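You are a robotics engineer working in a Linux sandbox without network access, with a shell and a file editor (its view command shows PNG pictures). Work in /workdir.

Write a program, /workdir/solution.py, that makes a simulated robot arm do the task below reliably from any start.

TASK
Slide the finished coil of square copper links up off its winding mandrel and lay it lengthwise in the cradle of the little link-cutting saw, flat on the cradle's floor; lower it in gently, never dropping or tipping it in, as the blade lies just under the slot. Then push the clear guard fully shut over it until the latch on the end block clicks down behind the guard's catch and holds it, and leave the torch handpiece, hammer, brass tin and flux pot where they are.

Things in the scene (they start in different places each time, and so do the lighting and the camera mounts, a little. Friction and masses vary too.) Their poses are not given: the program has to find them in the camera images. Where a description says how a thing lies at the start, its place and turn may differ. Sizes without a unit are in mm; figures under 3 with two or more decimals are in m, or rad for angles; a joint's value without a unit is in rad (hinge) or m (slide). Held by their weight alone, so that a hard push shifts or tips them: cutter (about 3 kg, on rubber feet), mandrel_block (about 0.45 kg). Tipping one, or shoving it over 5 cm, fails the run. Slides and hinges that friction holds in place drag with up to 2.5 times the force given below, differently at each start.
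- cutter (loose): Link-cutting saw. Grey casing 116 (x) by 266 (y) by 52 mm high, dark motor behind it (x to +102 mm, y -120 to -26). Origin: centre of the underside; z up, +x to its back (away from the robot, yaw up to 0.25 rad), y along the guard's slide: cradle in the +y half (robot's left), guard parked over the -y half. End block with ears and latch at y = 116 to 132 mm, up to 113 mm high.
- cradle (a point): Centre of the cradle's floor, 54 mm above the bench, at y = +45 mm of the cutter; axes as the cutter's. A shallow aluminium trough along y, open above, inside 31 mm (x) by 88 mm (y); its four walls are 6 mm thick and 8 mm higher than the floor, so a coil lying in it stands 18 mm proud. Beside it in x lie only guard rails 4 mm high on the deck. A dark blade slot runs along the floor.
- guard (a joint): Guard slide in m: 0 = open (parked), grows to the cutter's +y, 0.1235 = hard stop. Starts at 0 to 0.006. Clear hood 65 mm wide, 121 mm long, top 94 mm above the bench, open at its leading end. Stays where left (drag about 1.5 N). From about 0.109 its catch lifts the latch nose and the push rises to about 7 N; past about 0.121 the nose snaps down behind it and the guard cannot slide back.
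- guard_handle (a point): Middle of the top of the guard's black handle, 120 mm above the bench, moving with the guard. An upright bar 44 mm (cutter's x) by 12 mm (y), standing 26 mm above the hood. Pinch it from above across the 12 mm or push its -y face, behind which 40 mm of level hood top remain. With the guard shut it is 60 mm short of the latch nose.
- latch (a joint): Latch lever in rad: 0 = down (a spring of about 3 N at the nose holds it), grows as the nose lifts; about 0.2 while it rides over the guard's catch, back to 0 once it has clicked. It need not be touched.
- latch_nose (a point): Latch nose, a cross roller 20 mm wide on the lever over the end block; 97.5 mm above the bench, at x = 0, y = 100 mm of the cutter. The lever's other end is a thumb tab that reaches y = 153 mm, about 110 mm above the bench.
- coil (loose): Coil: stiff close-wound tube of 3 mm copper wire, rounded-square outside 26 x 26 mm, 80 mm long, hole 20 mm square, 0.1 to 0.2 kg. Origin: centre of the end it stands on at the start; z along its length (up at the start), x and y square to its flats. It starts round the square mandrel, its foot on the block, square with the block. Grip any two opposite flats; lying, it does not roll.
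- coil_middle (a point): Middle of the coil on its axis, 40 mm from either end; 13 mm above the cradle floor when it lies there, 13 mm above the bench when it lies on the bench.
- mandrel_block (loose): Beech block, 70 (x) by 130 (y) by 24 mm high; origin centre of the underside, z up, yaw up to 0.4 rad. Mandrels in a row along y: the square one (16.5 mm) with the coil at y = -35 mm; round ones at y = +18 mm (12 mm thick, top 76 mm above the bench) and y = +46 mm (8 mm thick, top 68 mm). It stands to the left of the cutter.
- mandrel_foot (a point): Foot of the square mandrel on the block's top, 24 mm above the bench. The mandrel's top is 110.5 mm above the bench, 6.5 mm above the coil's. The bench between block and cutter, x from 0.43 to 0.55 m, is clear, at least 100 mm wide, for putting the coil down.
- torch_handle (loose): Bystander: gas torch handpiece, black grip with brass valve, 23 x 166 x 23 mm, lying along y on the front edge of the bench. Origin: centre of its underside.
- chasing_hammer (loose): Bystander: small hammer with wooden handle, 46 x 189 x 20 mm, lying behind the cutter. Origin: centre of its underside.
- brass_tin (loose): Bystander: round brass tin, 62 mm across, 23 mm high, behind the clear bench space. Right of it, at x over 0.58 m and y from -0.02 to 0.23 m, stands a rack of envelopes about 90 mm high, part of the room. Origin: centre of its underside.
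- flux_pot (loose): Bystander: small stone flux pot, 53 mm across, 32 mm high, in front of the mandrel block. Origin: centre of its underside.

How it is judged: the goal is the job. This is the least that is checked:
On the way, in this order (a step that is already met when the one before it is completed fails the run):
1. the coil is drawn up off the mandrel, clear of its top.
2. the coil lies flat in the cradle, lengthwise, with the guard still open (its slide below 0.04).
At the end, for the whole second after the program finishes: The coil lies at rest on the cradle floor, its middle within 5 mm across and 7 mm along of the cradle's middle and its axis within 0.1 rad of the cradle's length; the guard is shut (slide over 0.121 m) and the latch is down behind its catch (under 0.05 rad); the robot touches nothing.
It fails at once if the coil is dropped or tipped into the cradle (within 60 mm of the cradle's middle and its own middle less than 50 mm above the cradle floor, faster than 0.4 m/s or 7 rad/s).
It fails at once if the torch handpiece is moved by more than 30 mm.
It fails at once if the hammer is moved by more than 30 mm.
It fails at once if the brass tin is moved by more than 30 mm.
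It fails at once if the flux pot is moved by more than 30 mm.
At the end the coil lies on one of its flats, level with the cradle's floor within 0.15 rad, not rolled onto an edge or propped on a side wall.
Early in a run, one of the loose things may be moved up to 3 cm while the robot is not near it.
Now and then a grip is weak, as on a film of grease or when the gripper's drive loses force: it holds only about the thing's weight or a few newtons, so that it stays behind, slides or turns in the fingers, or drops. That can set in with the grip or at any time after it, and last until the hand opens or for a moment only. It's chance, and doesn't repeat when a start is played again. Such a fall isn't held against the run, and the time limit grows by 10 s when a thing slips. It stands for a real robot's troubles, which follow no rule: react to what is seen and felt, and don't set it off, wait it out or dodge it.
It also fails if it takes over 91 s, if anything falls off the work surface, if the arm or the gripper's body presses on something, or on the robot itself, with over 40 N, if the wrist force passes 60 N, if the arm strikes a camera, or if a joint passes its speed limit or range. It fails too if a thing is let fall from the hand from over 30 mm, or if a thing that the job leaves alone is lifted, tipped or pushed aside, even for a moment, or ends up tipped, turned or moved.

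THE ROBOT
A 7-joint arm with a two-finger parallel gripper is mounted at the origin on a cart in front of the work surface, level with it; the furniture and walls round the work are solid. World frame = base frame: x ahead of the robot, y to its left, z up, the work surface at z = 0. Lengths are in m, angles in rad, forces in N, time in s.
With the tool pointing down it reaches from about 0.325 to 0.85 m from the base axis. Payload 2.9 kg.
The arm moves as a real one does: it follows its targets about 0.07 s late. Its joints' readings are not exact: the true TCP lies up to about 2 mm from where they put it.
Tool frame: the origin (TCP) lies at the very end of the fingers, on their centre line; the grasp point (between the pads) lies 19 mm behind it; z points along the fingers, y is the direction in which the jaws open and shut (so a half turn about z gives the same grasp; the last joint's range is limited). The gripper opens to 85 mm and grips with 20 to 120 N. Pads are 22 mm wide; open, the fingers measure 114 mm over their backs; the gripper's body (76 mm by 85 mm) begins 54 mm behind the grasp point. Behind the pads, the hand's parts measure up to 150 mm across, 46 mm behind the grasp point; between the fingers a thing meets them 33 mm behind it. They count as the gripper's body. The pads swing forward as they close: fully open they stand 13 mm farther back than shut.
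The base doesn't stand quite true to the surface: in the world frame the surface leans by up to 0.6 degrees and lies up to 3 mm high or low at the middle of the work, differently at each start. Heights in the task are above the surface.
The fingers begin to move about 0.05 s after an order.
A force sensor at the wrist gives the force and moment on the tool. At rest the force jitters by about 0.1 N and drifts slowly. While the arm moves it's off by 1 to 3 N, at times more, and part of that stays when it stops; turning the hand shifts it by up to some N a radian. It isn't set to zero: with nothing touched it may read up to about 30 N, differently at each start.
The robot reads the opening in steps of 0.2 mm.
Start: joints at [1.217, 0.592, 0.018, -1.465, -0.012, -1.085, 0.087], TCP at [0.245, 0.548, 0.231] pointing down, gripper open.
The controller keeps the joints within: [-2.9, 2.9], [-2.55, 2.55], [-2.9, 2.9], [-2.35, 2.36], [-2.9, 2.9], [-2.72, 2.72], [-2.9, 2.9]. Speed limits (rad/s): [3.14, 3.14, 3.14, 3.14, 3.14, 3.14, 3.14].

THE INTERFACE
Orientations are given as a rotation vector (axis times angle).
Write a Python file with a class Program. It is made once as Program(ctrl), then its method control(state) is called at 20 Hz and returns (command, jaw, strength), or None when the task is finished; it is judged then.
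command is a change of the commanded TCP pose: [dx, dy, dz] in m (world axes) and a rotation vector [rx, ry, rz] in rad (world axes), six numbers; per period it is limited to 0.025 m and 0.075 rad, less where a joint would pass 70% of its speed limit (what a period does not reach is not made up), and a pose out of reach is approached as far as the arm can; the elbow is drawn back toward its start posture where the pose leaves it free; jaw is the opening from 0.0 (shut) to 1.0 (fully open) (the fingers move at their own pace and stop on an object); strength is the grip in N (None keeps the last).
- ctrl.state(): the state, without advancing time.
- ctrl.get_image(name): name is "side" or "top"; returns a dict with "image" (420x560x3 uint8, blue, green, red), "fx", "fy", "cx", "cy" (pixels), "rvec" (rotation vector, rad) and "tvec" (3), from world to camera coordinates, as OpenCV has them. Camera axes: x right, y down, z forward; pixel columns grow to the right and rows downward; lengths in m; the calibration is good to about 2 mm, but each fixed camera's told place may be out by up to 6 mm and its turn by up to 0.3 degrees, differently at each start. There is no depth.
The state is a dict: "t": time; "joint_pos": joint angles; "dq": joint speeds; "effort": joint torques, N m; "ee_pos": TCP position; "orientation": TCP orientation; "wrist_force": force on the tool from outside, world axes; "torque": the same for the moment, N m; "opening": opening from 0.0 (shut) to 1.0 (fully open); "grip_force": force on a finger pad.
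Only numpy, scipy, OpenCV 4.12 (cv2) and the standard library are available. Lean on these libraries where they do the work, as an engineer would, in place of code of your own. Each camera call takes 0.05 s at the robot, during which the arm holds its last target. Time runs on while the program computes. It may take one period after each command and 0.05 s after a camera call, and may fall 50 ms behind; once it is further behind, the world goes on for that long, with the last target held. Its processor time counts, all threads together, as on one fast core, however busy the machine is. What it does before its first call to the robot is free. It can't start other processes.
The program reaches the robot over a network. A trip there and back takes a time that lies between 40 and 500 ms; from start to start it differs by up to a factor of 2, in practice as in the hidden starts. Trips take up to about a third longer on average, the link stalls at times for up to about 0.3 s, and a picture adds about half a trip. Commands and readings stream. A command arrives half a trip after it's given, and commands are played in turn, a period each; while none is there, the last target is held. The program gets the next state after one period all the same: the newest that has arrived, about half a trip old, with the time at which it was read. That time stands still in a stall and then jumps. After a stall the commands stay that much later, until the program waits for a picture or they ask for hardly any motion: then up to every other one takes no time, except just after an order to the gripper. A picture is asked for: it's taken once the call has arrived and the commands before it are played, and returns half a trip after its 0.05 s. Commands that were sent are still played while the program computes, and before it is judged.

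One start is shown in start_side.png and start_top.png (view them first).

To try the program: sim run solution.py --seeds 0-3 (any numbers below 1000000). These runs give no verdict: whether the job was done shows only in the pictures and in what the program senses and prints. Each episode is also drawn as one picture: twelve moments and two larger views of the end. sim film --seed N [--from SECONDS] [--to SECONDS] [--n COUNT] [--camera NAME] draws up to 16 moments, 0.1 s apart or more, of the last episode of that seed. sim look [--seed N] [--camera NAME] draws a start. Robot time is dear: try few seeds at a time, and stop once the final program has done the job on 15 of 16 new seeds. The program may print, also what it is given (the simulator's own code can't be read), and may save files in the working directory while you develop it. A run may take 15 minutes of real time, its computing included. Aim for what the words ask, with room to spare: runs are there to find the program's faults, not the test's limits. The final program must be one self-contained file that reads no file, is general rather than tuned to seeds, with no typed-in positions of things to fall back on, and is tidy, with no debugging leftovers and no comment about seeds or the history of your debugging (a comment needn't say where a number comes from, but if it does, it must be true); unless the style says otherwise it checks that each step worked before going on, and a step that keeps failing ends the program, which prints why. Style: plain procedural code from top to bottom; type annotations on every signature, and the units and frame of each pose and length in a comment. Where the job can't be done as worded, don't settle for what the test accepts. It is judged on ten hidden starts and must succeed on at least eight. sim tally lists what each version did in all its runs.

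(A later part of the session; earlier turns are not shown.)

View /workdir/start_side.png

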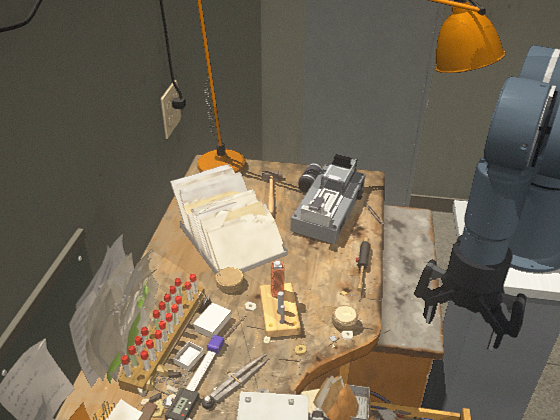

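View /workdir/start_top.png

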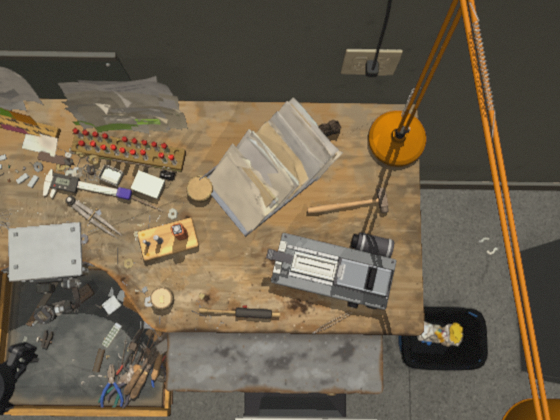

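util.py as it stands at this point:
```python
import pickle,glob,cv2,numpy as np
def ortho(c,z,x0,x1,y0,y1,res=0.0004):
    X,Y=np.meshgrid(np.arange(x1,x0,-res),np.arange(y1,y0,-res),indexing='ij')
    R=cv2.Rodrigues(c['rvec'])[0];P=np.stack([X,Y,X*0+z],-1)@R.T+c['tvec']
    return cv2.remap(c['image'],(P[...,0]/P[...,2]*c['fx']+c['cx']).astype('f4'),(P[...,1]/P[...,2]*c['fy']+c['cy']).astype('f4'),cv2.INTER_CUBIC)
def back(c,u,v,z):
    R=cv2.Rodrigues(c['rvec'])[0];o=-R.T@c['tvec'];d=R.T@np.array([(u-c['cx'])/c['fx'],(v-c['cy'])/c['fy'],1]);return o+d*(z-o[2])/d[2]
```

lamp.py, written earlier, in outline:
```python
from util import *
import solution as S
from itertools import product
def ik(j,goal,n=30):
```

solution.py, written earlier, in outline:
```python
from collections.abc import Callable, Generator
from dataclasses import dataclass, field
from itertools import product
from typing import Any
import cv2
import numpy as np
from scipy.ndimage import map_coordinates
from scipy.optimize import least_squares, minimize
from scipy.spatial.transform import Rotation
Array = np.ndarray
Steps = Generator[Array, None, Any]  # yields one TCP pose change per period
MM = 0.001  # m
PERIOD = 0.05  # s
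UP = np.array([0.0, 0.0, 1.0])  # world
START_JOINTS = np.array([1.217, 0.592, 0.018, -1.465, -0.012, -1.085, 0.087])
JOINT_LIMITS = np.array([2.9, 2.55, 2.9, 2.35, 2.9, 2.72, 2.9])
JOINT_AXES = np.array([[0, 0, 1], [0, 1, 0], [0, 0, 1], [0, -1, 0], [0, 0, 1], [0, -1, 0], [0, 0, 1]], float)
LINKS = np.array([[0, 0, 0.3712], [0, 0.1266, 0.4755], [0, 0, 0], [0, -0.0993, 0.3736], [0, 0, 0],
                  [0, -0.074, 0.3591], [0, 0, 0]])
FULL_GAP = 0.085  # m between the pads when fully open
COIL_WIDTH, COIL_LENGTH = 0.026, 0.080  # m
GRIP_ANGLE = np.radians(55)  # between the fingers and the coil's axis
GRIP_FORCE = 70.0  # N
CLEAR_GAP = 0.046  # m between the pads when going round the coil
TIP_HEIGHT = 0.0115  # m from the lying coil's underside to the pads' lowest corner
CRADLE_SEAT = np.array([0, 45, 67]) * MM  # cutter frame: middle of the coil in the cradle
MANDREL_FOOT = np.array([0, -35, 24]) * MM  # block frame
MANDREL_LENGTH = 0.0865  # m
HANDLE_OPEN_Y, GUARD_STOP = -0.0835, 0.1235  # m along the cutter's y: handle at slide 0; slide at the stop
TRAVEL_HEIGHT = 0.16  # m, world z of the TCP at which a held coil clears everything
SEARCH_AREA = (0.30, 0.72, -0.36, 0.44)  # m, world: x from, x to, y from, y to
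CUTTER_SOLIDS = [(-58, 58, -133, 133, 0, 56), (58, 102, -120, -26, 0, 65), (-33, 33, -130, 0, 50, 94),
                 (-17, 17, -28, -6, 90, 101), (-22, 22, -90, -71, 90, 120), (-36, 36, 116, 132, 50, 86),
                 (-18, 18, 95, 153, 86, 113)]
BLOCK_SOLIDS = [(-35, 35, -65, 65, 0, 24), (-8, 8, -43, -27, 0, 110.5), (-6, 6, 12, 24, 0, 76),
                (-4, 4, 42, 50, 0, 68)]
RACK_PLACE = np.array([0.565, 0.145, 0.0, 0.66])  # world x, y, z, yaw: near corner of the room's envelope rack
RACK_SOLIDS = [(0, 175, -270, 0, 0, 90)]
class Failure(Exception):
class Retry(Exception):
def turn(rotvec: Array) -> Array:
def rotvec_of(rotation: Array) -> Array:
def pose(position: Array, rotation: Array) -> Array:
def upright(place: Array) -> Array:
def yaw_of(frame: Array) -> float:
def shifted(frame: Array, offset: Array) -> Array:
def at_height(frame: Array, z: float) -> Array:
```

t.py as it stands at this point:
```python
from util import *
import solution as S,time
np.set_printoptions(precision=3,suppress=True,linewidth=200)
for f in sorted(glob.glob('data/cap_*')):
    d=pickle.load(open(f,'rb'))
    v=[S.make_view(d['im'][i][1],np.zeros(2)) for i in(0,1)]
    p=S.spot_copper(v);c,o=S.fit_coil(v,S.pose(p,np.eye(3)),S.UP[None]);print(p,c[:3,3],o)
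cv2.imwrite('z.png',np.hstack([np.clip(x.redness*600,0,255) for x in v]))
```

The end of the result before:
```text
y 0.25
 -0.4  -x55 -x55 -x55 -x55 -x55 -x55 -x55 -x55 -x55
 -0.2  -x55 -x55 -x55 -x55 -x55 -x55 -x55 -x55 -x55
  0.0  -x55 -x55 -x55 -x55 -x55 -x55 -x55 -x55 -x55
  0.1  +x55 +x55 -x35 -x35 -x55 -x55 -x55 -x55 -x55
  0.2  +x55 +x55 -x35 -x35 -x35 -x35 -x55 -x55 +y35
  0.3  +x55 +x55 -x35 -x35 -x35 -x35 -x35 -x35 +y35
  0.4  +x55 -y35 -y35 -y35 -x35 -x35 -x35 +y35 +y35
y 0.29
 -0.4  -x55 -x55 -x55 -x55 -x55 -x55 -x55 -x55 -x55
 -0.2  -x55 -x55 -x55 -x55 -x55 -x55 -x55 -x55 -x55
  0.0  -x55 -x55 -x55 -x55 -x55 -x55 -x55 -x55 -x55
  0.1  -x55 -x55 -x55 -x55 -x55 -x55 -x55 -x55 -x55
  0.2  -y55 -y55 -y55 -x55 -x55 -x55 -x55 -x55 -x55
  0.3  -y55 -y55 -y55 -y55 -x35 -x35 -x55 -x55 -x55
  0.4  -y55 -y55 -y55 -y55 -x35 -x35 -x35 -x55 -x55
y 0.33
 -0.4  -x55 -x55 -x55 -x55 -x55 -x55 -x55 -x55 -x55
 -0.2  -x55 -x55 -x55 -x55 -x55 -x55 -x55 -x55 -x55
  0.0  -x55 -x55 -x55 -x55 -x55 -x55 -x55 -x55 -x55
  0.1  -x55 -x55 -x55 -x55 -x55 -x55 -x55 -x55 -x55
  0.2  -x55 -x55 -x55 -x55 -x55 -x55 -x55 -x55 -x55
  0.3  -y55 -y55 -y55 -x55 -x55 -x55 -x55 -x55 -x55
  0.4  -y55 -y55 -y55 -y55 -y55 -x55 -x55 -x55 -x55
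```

```bash
cd /workdir; cat > devtail.py <<'E'


# ---- development logging
import pickle as _pk, time as _tm, inspect as _ins
np.set_printoptions(precision=1, suppress=True, linewidth=200)
_L = {'st': [], 'looks': [], 'ev': []}
_R = []
def _t(): return _R[0].state['t']
def _say(*a): print('%5.1f' % _t(), *a)
def _hv(T):
    v = hand_values(T); return '%s lean %s spin %.2f' % (v[:3] * 1e3, np.degrees(v[3:5]), v[5])
def _wrap(n, fmt):
    f = globals()[n]
    if _ins.isgeneratorfunction(f):
        def g(*a, **k):
            r = yield from f(*a, **k); _say(n, fmt(a, r)); return r
    else:
        def g(*a, **k):
            r = f(*a, **k); _say(n, fmt(a, r)); return r
    globals()[n] = g
def _held(h): return '%s ang %.1f' % (h[:3, 3] * 1e3, np.degrees(np.arccos(abs(h[2, 2]))))
_ov = []
_fc = fit_coil
def fit_coil(*a, **k):
    r = _fc(*a, **k); _ov.append(round(r[1], 2)); _L['ev'].append((len(_L['looks']), 'coil', r[0], [v.centre.copy() for v in a[0]])); return r
_ms = match_shift
def match_shift(*a, **k):
    r = _ms(*a, **k); _ov.append('%s:%.2f' % (r[0], r[1])); return r
_mb = match_on_bench
def match_on_bench(*a, **k):
    r = _mb(*a, **k); _ov.append('b%.2f' % r[1]); return r
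def _o():
    s = ' '.join(map(str, _ov)); _ov.clear(); return ' | ' + s
_wrap('look', lambda a, r: _o())
_wrap('fit_cutter', lambda a, r: '%s %.3f' % (r[:3, 3] * 1e3, yaw_of(r)) + _o())
_wrap('find_on_mandrel', lambda a, r: '%s %.3f' % (r[0][:3, 3] * 1e3, yaw_of(r[1])) + _o())
_wrap('find_anywhere', lambda a, r: '%s axis %s' % (r[:3, 3] * 1e3, r[:3, 2] * 100) + _o())
_wrap('see_held', lambda a, r: _held(r) + _o())
_wrap('grip_coil', lambda a, r: _held(r) + ' gap %.1f F %.0f' % (gap_of(a[0]) * 1e3, a[0].state['grip_force']))
_wrap('choose_grasp', lambda a, r: _hv(r))
_wrap('press', lambda a, r: '%s %s' % (r, a[0].state['ee_pos'] * 1e3))
_wrap('set_down', lambda a, r: '%s goal %s' % (r, _hv(a[1])))
_wrap('in_cradle', lambda a, r: '%s %s' % (r, (into_frame(a[0].cutter, a[0].coil[:3, 3]) - CRADLE_SEAT) * 1e3) + _o())
class _C:
    def __init__(s, c): s.c = c
    def state(s): return s.c.state()
    def get_image(s, n):
        i = s.c.get_image(n); _L['looks'].append((n, i, s.c.state())); return i
_P = Program
class Program(_P):
    def __init__(s, ctrl):
        super().__init__(_C(ctrl)); _R.append(s.robot)
    def control(s, st):
        try: r = super().control(st)
        except Exception:
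            import traceback; print(traceback.format_exc()); r = None
        _L['st'].append((st, s.robot.target.copy(), s.robot.gap))
        if r is None:
            k = '%05d' % (abs(_L['looks'][0][1]['tvec'][0]) * 1e6 % 1e5); print('log', k)
            _pk.dump(_L, open('data/run_%s.pkl' % k, 'wb'))
        return r
E
cat > dev.sh <<'E'
cat solution.py devtail.py $2 > dev.py; sim run dev.py --seeds $1
E
cat > show.py <<'E'
from util import *
import solution as S,sys
L=pickle.load(open('data/run_%s.pkl'%sys.argv[1],'rb'));cols=[]
last={e[0]:e for e in L['ev']}
for n,e in last.items():
    col=[]
    for k in (0,1):
        shot=L['looks'][n-2+k][1];v=S.make_view(shot,np.zeros(2));v.centre=e[3][k]
        c=S.project(v,e[2][:3,3]).astype(int)-32;im=shot['image'][c[1]:c[1]+64,c[0]:c[0]+64]
        r=cv2.cvtColor(np.clip(v.redness[c[1]:c[1]+64,c[0]:c[0]+64]*600+40,0,255).astype('u1'),cv2.COLOR_GRAY2BGR)
        im=cv2.resize(im,None,fx=4,fy=4,interpolation=cv2.INTER_NEAREST);r=cv2.resize(r,None,fx=4,fy=4,interpolation=cv2.INTER_NEAREST)
        h=cv2.convexHull(np.int32((S.project(v,S.from_frame(e[2],S.COIL_CORNERS))-c+.5)*4));cv2.polylines(r,[h],True,(0,255,0));col+=[im,r]
    cols.append(np.vstack(col))
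cv2.imwrite('z.png',np.hstack(cols[-8:]))
E
bash dev.sh 0
```

```text
seed 0: ran (14.15 s, 0.94 s of it while the program computed)
  peaks (forces smoothed over 0.04 s; joint_speed as a share of its limit): {'wrist_N': 5.82, 'joint_speed': 0.7}
  printed:
      0.4 look  | 
      0.4 find_on_mandrel [580.8 254.2  57.7] -0.145 | 0.52 b0.41 0.65 b0.42 0.65 b0.42
      0.4 fit_cutter [ 466.  -138.8  -11. ] 0.186 | b0.43 [1.8 3.6]:0.34
      0.4 choose_grasp [576.  254.9  51.7] lean [ -7.9 -54.4] spin -0.14
      4.8 look  | [-0.2 -1.7]:0.69
      4.8 find_on_mandrel [576.5 253.4  58.7] -0.154 | 0.54 b0.33 0.71 b0.34 0.71 b0.34
      7.2 grip_coil [ 8.8 -0.7 -0.3] ang 55.0 gap 25.6 F 9
      9.3 look  | [0.2 0. ]:0.70
      9.3 see_held [ 7.1 -1.4  1.9] ang 55.8 | 0.78
     12.4 look  | [ 1.2 -0.6]:0.65 [0.2 3.7]:0.91
    stopped: the cutter is not to be seen
    log 94661
seed 0 drawn, picture: /workdir/pics/film_16_0.png
1 run
```

```bash
cd /workdir; python3 show.py 94661; python3 -c "
from util import *
import solution as S
L=pickle.load(open('data/run_94661.pkl','rb'));o=[]
for n,i,st in L['looks'][2:]:
    v=S.make_view(i,np.zeros(2));S.hide_robot(v,st['joint_pos'],st['opening']*.085);im=i['image'].copy()
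    cv2.drawContours(im,cv2.findContours(v.hidden.astype('u1'),1,1)[0],-1,(0,255,0));o.append(im)
cv2.imwrite('z2.png',np.vstack([np.hstack(o[0::2]),np.hstack(o[1::2])]))"
```

View /workdir/z.png

View /workdir/z2.png

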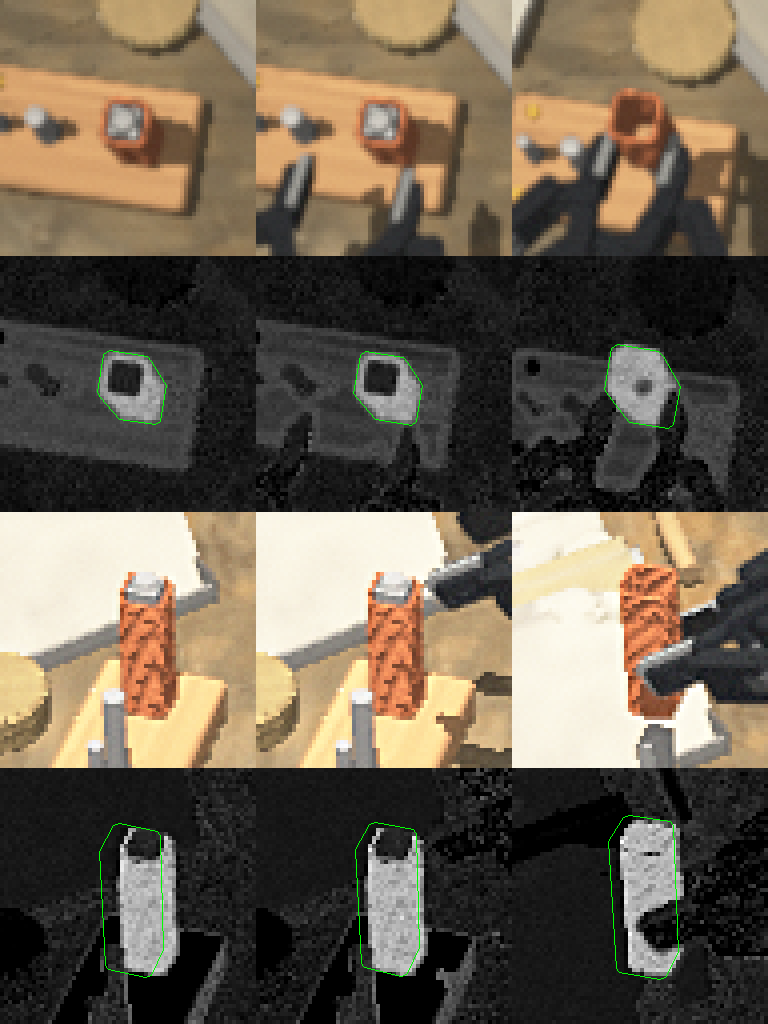

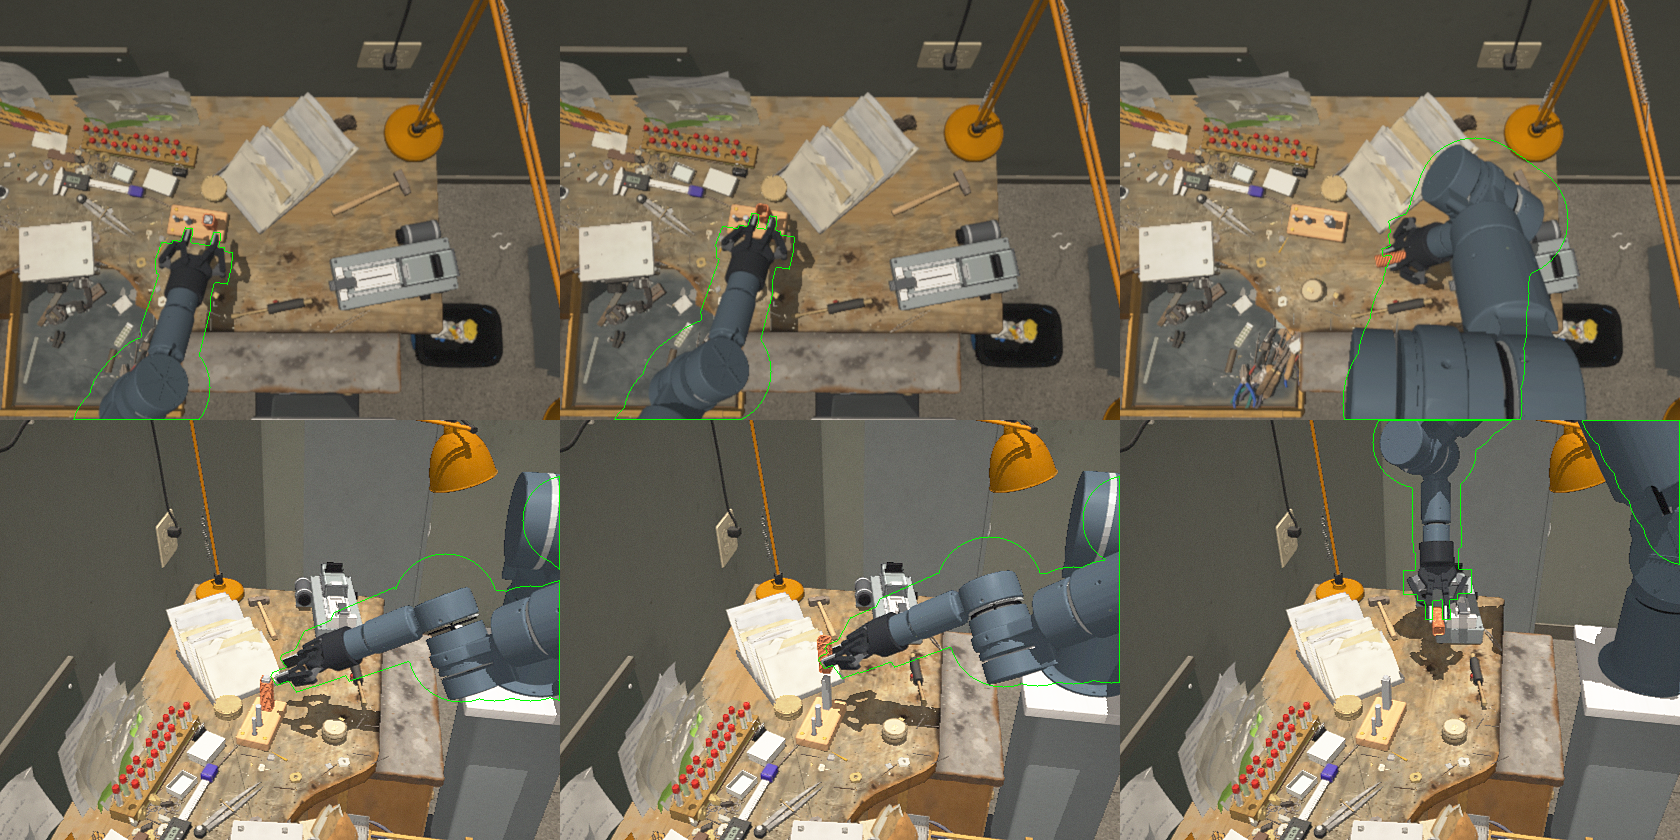

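```bash
cd /workdir; cat > t.py <<'E'
from lamp import *
L=pickle.load(open('data/run_94661.pkl','rb'))
log,ims=pickle.load(open('data/exp1.pkl','rb'))
for n,i,st in L['looks'][2:]+[(n,im[k+1],im[0]) for im in ims[1:] for k,n in enumerate(('top','side'))]:
    v=S.make_view(i,np.zeros(2));tcp=S.pose(st['ee_pos'],S.turn(st['orientation']));s=S.into_frame(tcp,np.linalg.inv(v.camera)[:3,3]);s/=np.linalg.norm(s)
    sh,sc=S.match_shift(v,S.pad_marks(st['opening']*.085,np.sign(s[0])),tcp,8,False)
    print(n,s,sh,round(sc,2),st['joint_pos'],S.project(v,S.arm_frames(st['joint_pos'])[1][3]).round(),S.arm_frames(st['joint_pos'])[1][3])
j0=L['looks'][-1][2]['joint_pos'];v=S.make_view(L['looks'][0][1],np.zeros(2))
for x,y,yaw in product((.43,.51),(-.04,-.14),(-.22,.22)):
    c=S.upright(np.array([x,y,0,yaw]));l=c[:3,:3]@np.radians([35,0,0]);P=S.from_frame(c,np.array([0,51,97])*1e-3)
    j=ik(j0,S.hand_pose(np.r_[P,l[:2],-1.57+yaw]));p=S.arm_frames(j)[1];print(j,p[3],S.project(v,p[3]).round(),S.project(v,P).round(),lamp(j))
E
python3 t.py
```

```text
top [ 0.74  0.15 -0.66] [-0.21 -1.71] 0.69 [ 1.52  1.4  -0.87 -1.96  0.45  0.24  1.06] [  7. 659.] [-0.1   0.47  0.45]
side [ 0.38 -0.73 -0.56] [0.47 2.71] 0.47 [ 1.52  1.4  -0.87 -1.96  0.45  0.24  1.06] [765. 208.] [-0.1   0.47  0.45]
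top [ 0.72  0.15 -0.68] [-0.04 -1.71] 0.7 [ 1.44  1.32 -0.88 -1.91  0.49  0.2   0.91] [ -2. 646.] [-0.07  0.47  0.49]
side [ 0.35 -0.74 -0.58] [0.68 2.58] 0.47 [ 1.44  1.32 -0.88 -1.91  0.49  0.2   0.91] [748. 180.] [-0.07  0.47  0.49]
top [-0.55  0.1  -0.83] [ 1.18 -2.26] 0.65 [-0.24  0.58  0.23 -1.77  0.54 -1.01  1.01] [313. 404.] [0.28 0.06 0.77]
side [-1.   -0.08 -0.02] [0.18 3.67] 0.91 [-0.24  0.58  0.23 -1.77  0.54 -1.01  1.01] [ 457. -126.] [0.28 0.06 0.77]
top [ 0.39  0.15 -0.91] [ 0.42 -2.31] 0.49 [ 1.29  0.65 -0.64 -1.93  0.02 -0.3   0.81] [ 44. 764.] [-0.04  0.31  0.75]
side [ 0.21 -0.8  -0.57] [-0.12  2.19] 0.33 [ 1.29  0.65 -0.64 -1.93  0.02 -0.3   0.81] [759. -82.] [-0.04  0.31  0.75]
top [ 0.81  0.15 -0.57] [-0.48 -1.84] 0.78 [ 1.68  1.35 -0.83 -2.14  0.61  0.43  0.9 ] [ 15. 732.] [-0.18  0.45  0.48]
side [ 0.51 -0.77 -0.38] [1.34 2.03] 0.71 [ 1.68  1.35 -0.83 -2.14  0.61  0.43  0.9 ] [831. 185.] [-0.18  0.45  0.48]
top [ 0.82  0.05 -0.57] [-0.12 -1.44] 0.71 [ 1.37  1.42 -0.54 -2.35  0.6   0.97  0.93] [  6. 602.] [-0.03  0.49  0.44]
side [ 0.5  -0.78 -0.37] [0.74 2.61] 0.44 [ 1.37  1.42 -0.54 -2.35  0.6   0.97  0.93] [705. 214.] [-0.03  0.49  0.44]
top [ 0.82  0.06 -0.57] [ 0.08 -1.28] 0.69 [ 1.38  1.42 -0.54 -2.35  0.6   0.97  0.93] [  6. 603.] [-0.03  0.49  0.44]
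side [ 0.5  -0.78 -0.37] [0.86 2.36] 0.59 [ 1.38  1.42 -0.54 -2.35  0.6   0.97  0.93] [706. 214.] [-0.03  0.49  0.44]
top [ 0.83  0.1  -0.55] [-0.12 -1.75] 0.78 [ 1.68  1.53 -1.01 -2.02  0.69 -0.01  1.11] [ 32. 693.] [-0.18  0.46  0.39]
side [ 0.31 -0.71 -0.63] [0.95 2.44] 0.41 [ 1.68  1.53 -1.01 -2.02  0.69 -0.01  1.11] [800. 244.] [-0.18  0.46  0.39]
top [ 0.76  0.11 -0.64] [ 0.32 -1.6 ] 0.78 [ 1.24  1.33 -0.72 -2.35  0.13  1.15  0.87] [  1. 567.] [0.03 0.48 0.49]
side [ 0.61 -0.76 -0.23] [0.64 2.38] 0.68 [ 1.24  1.33 -0.72 -2.35  0.13  1.15  0.87] [662. 177.] [0.03 0.48 0.49]
top [-0.56  0.06 -0.83] [7.61 9.5 ] 0.06 [ 0.16  0.77  0.29 -1.37 -0.01 -1.48  0.42] [204. 374.] [0.31 0.18 0.71]
side [-0.35 -0.81 -0.47] [-0.17  3.85] 0.36 [ 0.16  0.77  0.29 -1.37 -0.01 -1.48  0.42] [441. -74.] [0.31 0.18 0.71]
top [-0.56  0.05 -0.83] [ 1.45 -1.53] 0.53 [-0.31  0.54 -0.06 -1.85  0.59 -1.03  0.83] [328. 421.] [0.27 0.05 0.78]
side [-1.    0.02 -0.04] [0.5  2.95] 0.87 [-0.31  0.54 -0.06 -1.85  0.59 -1.03  0.83] [ 466. -135.] [0.27 0.05 0.78]
top [-0.15  0.05 -0.99] [1.37 8.4 ] 0.08 [ 0.06  0.48 -0.24 -1.93  0.16 -0.75  1.29] [231. 486.] [0.21 0.14 0.79]
side [-0.87  0.02 -0.49] [0.41 3.07] 0.73 [ 0.06  0.48 -0.24 -1.93  0.16 -0.75  1.29] [ 515. -139.] [0.21 0.14 0.79]
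[-0.19  0.8  -0.33 -1.83  1.03 -1.03  0.57] [0.36 0.06 0.7 ] [309. 327.] [321. 284.] 0.08923154573213164
[-0.15  0.84 -0.27 -1.7   0.77 -1.16  0.46] [0.37 0.07 0.69] [300. 316.] [321. 295.] 0.09181436743369879
[-0.37  0.85 -0.33 -1.7   0.91 -1.14  0.54] [ 0.38 -0.01  0.68] [373. 308.] [368. 284.] 0.010622080720255639
[-0.33  0.89 -0.27 -1.57  0.67 -1.26  0.4 ] [ 0.39 -0.    0.67] [361. 297.] [369. 295.] 0.021559868592673087
[-0.17  0.84 -0.27 -1.64  0.97 -1.05  0.76] [0.37 0.06 0.69] [307. 314.] [321. 246.] 0.08463552211579288
[-0.16  0.9  -0.2  -1.49  0.72 -1.23  0.62] [0.39 0.06 0.67] [305. 301.] [321. 257.] 0.09205917685851799
[-0.35  0.9  -0.26 -1.52  0.87 -1.16  0.72] [ 0.39 -0.01  0.67] [366. 297.] [367. 247.] 0.007044909626562915
[-0.33  0.95 -0.19 -1.37  0.63 -1.33  0.56] [ 0.41 -0.    0.65] [361. 286.] [368. 257.] 0.019417492682910376
```

```bash
cd /workdir; cat > tr.py <<'E'
from util import *
import solution as S,sys
np.set_printoptions(precision=1,suppress=True,linewidth=200)
L=pickle.load(open('data/run_%s.pkl'%sys.argv[1],'rb'));a,b=map(float,sys.argv[2:4]);f0=None
for st,T,g in L['st'][::int(sys.argv[4]) if len(sys.argv)>4 else 1]:
    if a<=st['t']<=b:
        if f0 is None:f0=st['wrist_force']
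        print('%.2f'%st['t'],T[:3,3]*1e3,'err',(st['ee_pos']-T[:3,3])*1e3,'F',st['wrist_force']-f0,'gap %.1f grip %.0f dq %.2f'%(st['opening']*85,st['grip_force'],abs(st['dq']).max()))
E
python3 tr.py 94661 5.5 12.4 2
cat > t.py <<'E'
from util import *
import solution as S
from solution import edge,mirrored,screw,GREY
np.set_printoptions(precision=2,suppress=True,linewidth=200)
sets={'screw':mirrored(screw(50,124)),
'sil':mirrored(edge((4, 133, 6), (54, 133, 6), 8, (0, 0, 3), (0, 0, -3), GREY),edge((58, 133, 12), (58, 133, 48), 6, (-2.5, 0, 0), (2.5, 0, 0), GREY)),
'deck':mirrored(edge((39, 133, 52), (55, 133, 52), 5, (0, -3.5, 0), (0, 0, -2.5)),edge((57.5, 20, 52), (57.5, 128, 52), 14, (-2, 0, 0), (2, 0, 0))),
'deckg':mirrored(edge((39, 133, 52), (55, 133, 52), 5, (0, -3.5, 0), (0, 0, -2.5)),edge((58, 20, 52), (58, 128, 52), 14, (-2, 0, 0), (2, 0, 0),GREY)),
'eb':mirrored(edge((22, 132, 86), (34, 132, 86), 4, (0, -3.5, 0), (0, 0, -2.5)),edge((36, 119, 86), (36, 129, 86), 4, (-2, 0, 0), (2, 0, 0))),
'latch':mirrored(edge((10.5, 100, 103), (10.5, 140, 110), 8, (2, 0, 0), (-2, 0, 0)),edge((22, 132, 86), (34, 132, 86), 4, (0, -3.5, 0), (0, 0, -2.5))),
'rail':mirrored(edge((32.5, 10, 56), (32.5, 90, 56), 12, (-2, 0, 0), (2, 0, 0)),edge((22, 132, 86), (34, 132, 86), 4, (0, -3.5, 0), (0, 0, -2.5)))}
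print(*sets);A=[]
for f in sorted(glob.glob('data/cap_*')):
    d=pickle.load(open(f,'rb'));v=[S.make_view(d['im'][i][1],np.zeros(2)) for i in(0,1)]
    c=S.fit_cutter(v,S.spot_cutter(v[0]));s0,_=S.match_shift(v[1],S.CUTTER_FROM_SIDE,c,7);v[1].centre+=s0
    r=np.array([S.match_shift(v[1],m,c,1)[0] for m in sets.values()]);A.append(r);print('%5.0f'%(S.into_frame(c,np.linalg.inv(v[1].camera)[:3,3])[0]*1e3),r[:,0],r[:,1])
print(np.mean(A,0).T,np.std(A,0).T)
E
python3 t.py
```

```text
5.56 [547.1 257.8 113.5] err [-6.   0.2 17.2] F [0. 0. 0.] gap 46.0 grip 0 dq 0.06
5.65 [551.2 257.2 103.4] err [-11.8   1.5  23.2] F [-1.6  0.7  0.6] gap 46.0 grip 0 dq 0.07
5.75 [555.6 256.5  92.7] err [-12.6   3.3  25.9] F [-0.3  0.4  0.2] gap 46.0 grip 0 dq 0.20
5.86 [559.9 255.9  81.9] err [-11.4   3.2  24.4] F [-0.3  0.4 -0.4] gap 46.0 grip 0 dq 0.24
5.95 [564.  255.3  71.8] err [-10.8   1.7  23.5] F [ 0.4  0.5 -0.1] gap 46.0 grip 0 dq 0.22
6.05 [567.5 254.7  63.2] err [-9.3  0.8 21. ] F [-0.4  0.5 -0.4] gap 46.0 grip 0 dq 0.20
6.15 [570.1 254.3  56.7] err [-7.4  0.5 17.1] F [-0.5  0.8 -0.3] gap 46.0 grip 0 dq 0.18
6.26 [571.6 254.1  53.1] err [-4.7  0.2 11. ] F [-0.9  0.2 -0.6] gap 46.0 grip 0 dq 0.14
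6.36 [571.8 254.1  52.7] err [-2.  -0.1  4.5] F [-0.3  0.4 -0.8] gap 46.0 grip 0 dq 0.10
6.46 [571.8 254.1  52.7] err [-0.3 -0.3  0.3] F [-0.4  0.5 -1. ] gap 46.0 grip 0 dq 0.05
6.56 [571.8 254.1  52.7] err [ 0.1 -0.3 -0.5] F [-0.8  0.3 -0.7] gap 46.0 grip 0 dq 0.05
6.65 [571.8 254.1  52.7] err [-0.  -0.6 -0.6] F [-0.3  0.5 -0.7] gap 42.5 grip 0 dq 0.05
6.75 [571.8 254.1  52.7] err [-0.2 -0.6 -0.9] F [-0.3  0.8 -0.2] gap 27.8 grip 0 dq 0.04
6.85 [571.8 254.1  52.7] err [-0.1 -0.6 -0.7] F [-1.3  0.9  2.7] gap 24.1 grip 73 dq 0.04
6.96 [571.8 254.1  52.7] err [ 0.3 -1.  -0.8] F [-1.4  1.5  3.7] gap 24.1 grip 73 dq 0.04
7.06 [571.8 254.1  52.7] err [ 0.2 -1.1 -1.2] F [-0.3  1.2  1. ] gap 25.4 grip 16 dq 0.04
7.16 [571.8 254.1  52.7] err [-0.1 -1.  -1.4] F [-0.4  0.7 -0.6] gap 25.6 grip 9 dq 0.04
7.25 [571.8 254.1  53.8] err [-0.1 -0.4 -2.3] F [-0.5  0.7 -1.9] gap 25.6 grip 9 dq 0.03
7.35 [571.8 254.1  57.1] err [ 0.1  0.1 -4.8] F [-0.1  0.5 -1.3] gap 25.6 grip 9 dq 0.03
7.45 [571.8 254.1  62.3] err [ 0.2  0.5 -9.3] F [-0.3  0.2 -1.7] gap 25.6 grip 9 dq 0.04
7.56 [571.8 254.1  69. ] err [  0.4   1.9 -14. ] F [-0.5 -1.  -2.6] gap 23.9 grip 74 dq 0.09
7.65 [571.8 254.1  76.9] err [  0.8   5.1 -18.6] F [-1.  -0.9 -2.4] gap 23.9 grip 74 dq 0.13
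7.75 [571.8 254.1  85.7] err [  0.3   6.2 -22.9] F [-1.   1.2 -2.9] gap 23.9 grip 74 dq 0.15
7.86 [571.8 254.1  95.2] err [  0.7   2.9 -21.9] F [ 0.3  1.3 -1.6] gap 23.9 grip 74 dq 0.18
7.95 [571.8 254.1 104.9] err [  1.    1.  -22.4] F [-0.8  2.  -1.9] gap 23.9 grip 74 dq 0.18
8.05 [571.8 254.1 114.7] err [  1.3  -1.1 -22.4] F [-0.5  1.9 -2.8] gap 23.9 grip 74 dq 0.19
8.16 [571.8 254.1 124.1] err [  1.5  -2.3 -21. ] F [-0.6  0.9 -2.2] gap 23.9 grip 74 dq 0.19
8.26 [571.8 254.1 132.9] err [  0.9  -1.9 -19.9] F [ 0.1  0.3 -2. ] gap 23.9 grip 74 dq 0.19
8.36 [571.8 254.1 140.8] err [  0.5  -1.  -18.2] F [-0.6 -0.4 -1.9] gap 23.9 grip 74 dq 0.18
8.46 [571.8 254.1 147.5] err [  0.2  -0.4 -15.9] F [-0.6  0.6 -1.7] gap 23.9 grip 74 dq 0.16
8.56 [571.8 254.1 152.7] err [  0.1  -0.1 -12.9] F [-0.4  0.4 -1.8] gap 23.9 grip 74 dq 0.14
8.66 [571.8 254.1 156. ] err [ 0.   0.  -9.3] F [-0.5 -0.2 -2.3] gap 23.9 grip 74 dq 0.12
8.76 [571.8 254.1 157.2] err [-0.   0.1 -5. ] F [ 0.3  0.8 -1.8] gap 23.9 grip 74 dq 0.08
8.85 [571.8 254.1 157.2] err [ 0.   0.1 -1.5] F [-0.7  0.8 -2. ] gap 23.9 grip 74 dq 0.05
9.39 [571.2 253.2 157.2] err [0.6 1.  0.1] F [-0.6  0.6 -1.9] gap 23.9 grip 74 dq 0.00
9.50 [569.5 250.7 157.4] err [2.3 3.5 0. ] F [-0.6  0.5 -2.1] gap 23.9 grip 74 dq 0.00
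9.60 [566.8 246.8 157.6] err [4.4 7.5 0.2] F [ 0.2  0.5 -2.1] gap 23.9 grip 74 dq 0.15
9.69 [563.3 241.6 158. ] err [ 5.3 10.9 -0.1] F [ 0.2  1.4 -1.9] gap 23.9 grip 74 dq 0.45
9.79 [559.  235.2 158.4] err [ 5.4 11.4 -2.3] F [-0.9  0.7 -2.4] gap 23.9 grip 74 dq 0.73
9.89 [554.1 227.9 158.8] err [ 7.1 14.  -1.9] F [-0.8  0.6 -2.3] gap 23.9 grip 74 dq 0.92
10.00 [548.7 219.9 159.3] err [ 8.6 15.7 -1.2] F [-0.3  0.7 -3.1] gap 23.9 grip 74 dq 1.07
10.09 [542.8 211.2 159.9] err [12.5 19.6  1.3] F [ 1.2  0.3 -1.8] gap 23.9 grip 74 dq 1.16
10.20 [536.7 202.1 160.4] err [12.3 18.9  1.1] F [-0.3 -0.2 -3.5] gap 23.9 grip 74 dq 1.25
10.30 [530.4 192.8 161. ] err [12.7 19.1  1.4] F [ 0.5 -1.6 -2.5] gap 23.9 grip 74 dq 1.59
10.39 [524.1 183.4 161.6] err [13.3 19.9  1.7] F [ 0.5 -1.1 -3.9] gap 23.9 grip 74 dq 1.95
10.49 [517.8 174.  162.2] err [13.4 19.7  2.6] F [ 0.8 -2.9 -4. ] gap 23.9 grip 74 dq 2.21
10.59 [511.6 165.  162.8] err [14.3 19.4  4. ] F [ 1.  -1.3 -3.5] gap 23.9 grip 74 dq 2.18
10.69 [505.8 156.3 163.3] err [ 9.  16.2  1.4] F [ 0.5 -3.2 -3.9] gap 23.9 grip 74 dq 1.67
10.79 [500.4 148.3 163.8] err [ 5.7 13.1  0. ] F [-1.7 -3.7 -6.3] gap 23.9 grip 74 dq 1.29
10.89 [495.5 141.  164.3] err [ 7.8 10.8  3.9] F [ 1.4 -3.3 -4.7] gap 23.9 grip 74 dq 1.22
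11.00 [491.2 134.6 164.7] err [5.4 8.9 3.1] F [-0.  -3.8 -6.6] gap 23.9 grip 74 dq 1.08
11.09 [487.7 129.4 165. ] err [ 3.4 10.6  2. ] F [-0.4 -3.8 -7.1] gap 23.9 grip 74 dq 0.95
11.20 [485.  125.5 165.3] err [0.9 8.8 1.5] F [-1.6 -2.2 -7.5] gap 23.9 grip 74 dq 0.78
11.30 [483.3 123.  165.4] err [-1.3  5.5  1.1] F [-1.5 -3.7 -7. ] gap 23.9 grip 74 dq 0.62
11.40 [482.7 122.1 165.5] err [-3.7  2.3  0.9] F [-1.2 -3.5 -7.8] gap 23.9 grip 74 dq 0.44
11.49 [482.7 122.1 165.5] err [-5.5 -0.3  0.8] F [-1.6 -3.  -8.5] gap 23.9 grip 74 dq 0.28
11.59 [482.7 122.1 165.5] err [-4.9 -0.6  1.1] F [-1.6 -2.9 -7.3] gap 23.9 grip 74 dq 0.11
11.69 [482.7 122.1 165.5] err [-2.5  0.4  1. ] F [-1.6 -3.2 -7.3] gap 23.9 grip 74 dq 0.04
11.79 [482.7 122.1 165.5] err [-1.3  0.3  0.8] F [-1.5 -3.2 -7.9] gap 23.9 grip 74 dq 0.03
11.90 [482.7 122.1 165.5] err [-0.5 -0.1  0.4] F [-1.3 -3.1 -7.8] gap 23.9 grip 74 dq 0.02
screw sil deck deckg eb latch rail
  196 [ 0.5  -0.69  0.47 -1.35  0.22  0.94  0.87] [ 0.23 -0.76  0.95  0.84  0.32  0.3   0.28]
  159 [ 0.11 -1.19 -0.26 -2.27  0.33  0.65  0.14] [-0.11 -0.3   1.05  1.04  0.3   0.11  0.28]
 -315 [ 0.02 -0.28 -0.33 -1.16  0.05  1.38 -0.29] [-0.01 -0.45  1.17  1.35  0.81  0.06  0.09]
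 -361 [-0.01  0.55 -0.2  -0.58 -0.52  1.19 -0.23] [-0.3  -0.59  0.61  0.64  0.27  0.42  0.43]
 -157 [-0.01  0.02 -0.1   0.19  0.55  1.38  0.04] [-0.02 -0.47  1.35  1.41  0.64  0.48  0.72]
  126 [ 0.49 -0.96  0.05 -1.2   1.48  1.1   0.79] [-0.44 -0.7   0.96  0.97  0.76  0.52  0.69]
 -224 [-0.44  0.16 -0.26 -0.53  0.12  0.99 -0.64] [-0.14 -0.95  0.47  0.56  0.33  0.35  0.27]
 -289 [-0.29  0.03 -0.08 -0.59  0.27  0.82 -0.35] [-0.09 -0.62  0.36  0.48  0.31  0.23 -0.03]
 -219 [-0.47  0.32 -0.71 -0.58 -0.63 -0.33 -0.67] [-0.02 -0.64  1.4   1.56  1.32  1.15  0.71]
  128 [ 0.4  -0.91  0.45 -1.05  0.78  0.84  0.44] [-0.3  -0.69  0.92  0.86  0.45  0.4   0.38]
  -12 [ 0.2  -0.22 -0.04  0.08  0.95  1.74  0.68] [-0.49 -0.23  1.29  1.73  0.56  0.35  0.65]
 -174 [ 0.03 -0.17 -0.42 -0.02  0.35  1.26 -0.31] [-0.15 -0.56  0.57  0.8   0.28  0.32  0.25]
 -369 [-0.42  0.11 -0.47 -0.73 -0.8   0.91 -0.69] [-0.18 -0.65  0.64  0.7   0.34  0.37  0.34]
 -279 [-0.33  0.27 -0.44 -0.7   1.58  0.85 -0.67] [-0.48 -0.81  0.51  0.56  0.61  0.31  0.01]
[[-0.02 -0.21 -0.17 -0.75  0.34  0.98 -0.06]
 [-0.18 -0.6   0.88  0.96  0.52  0.38  0.36]] [[0.33 0.51 0.32 0.62 0.69 0.46 0.54]
 [0.2  0.19 0.34 0.38 0.28 0.25 0.24]]
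```

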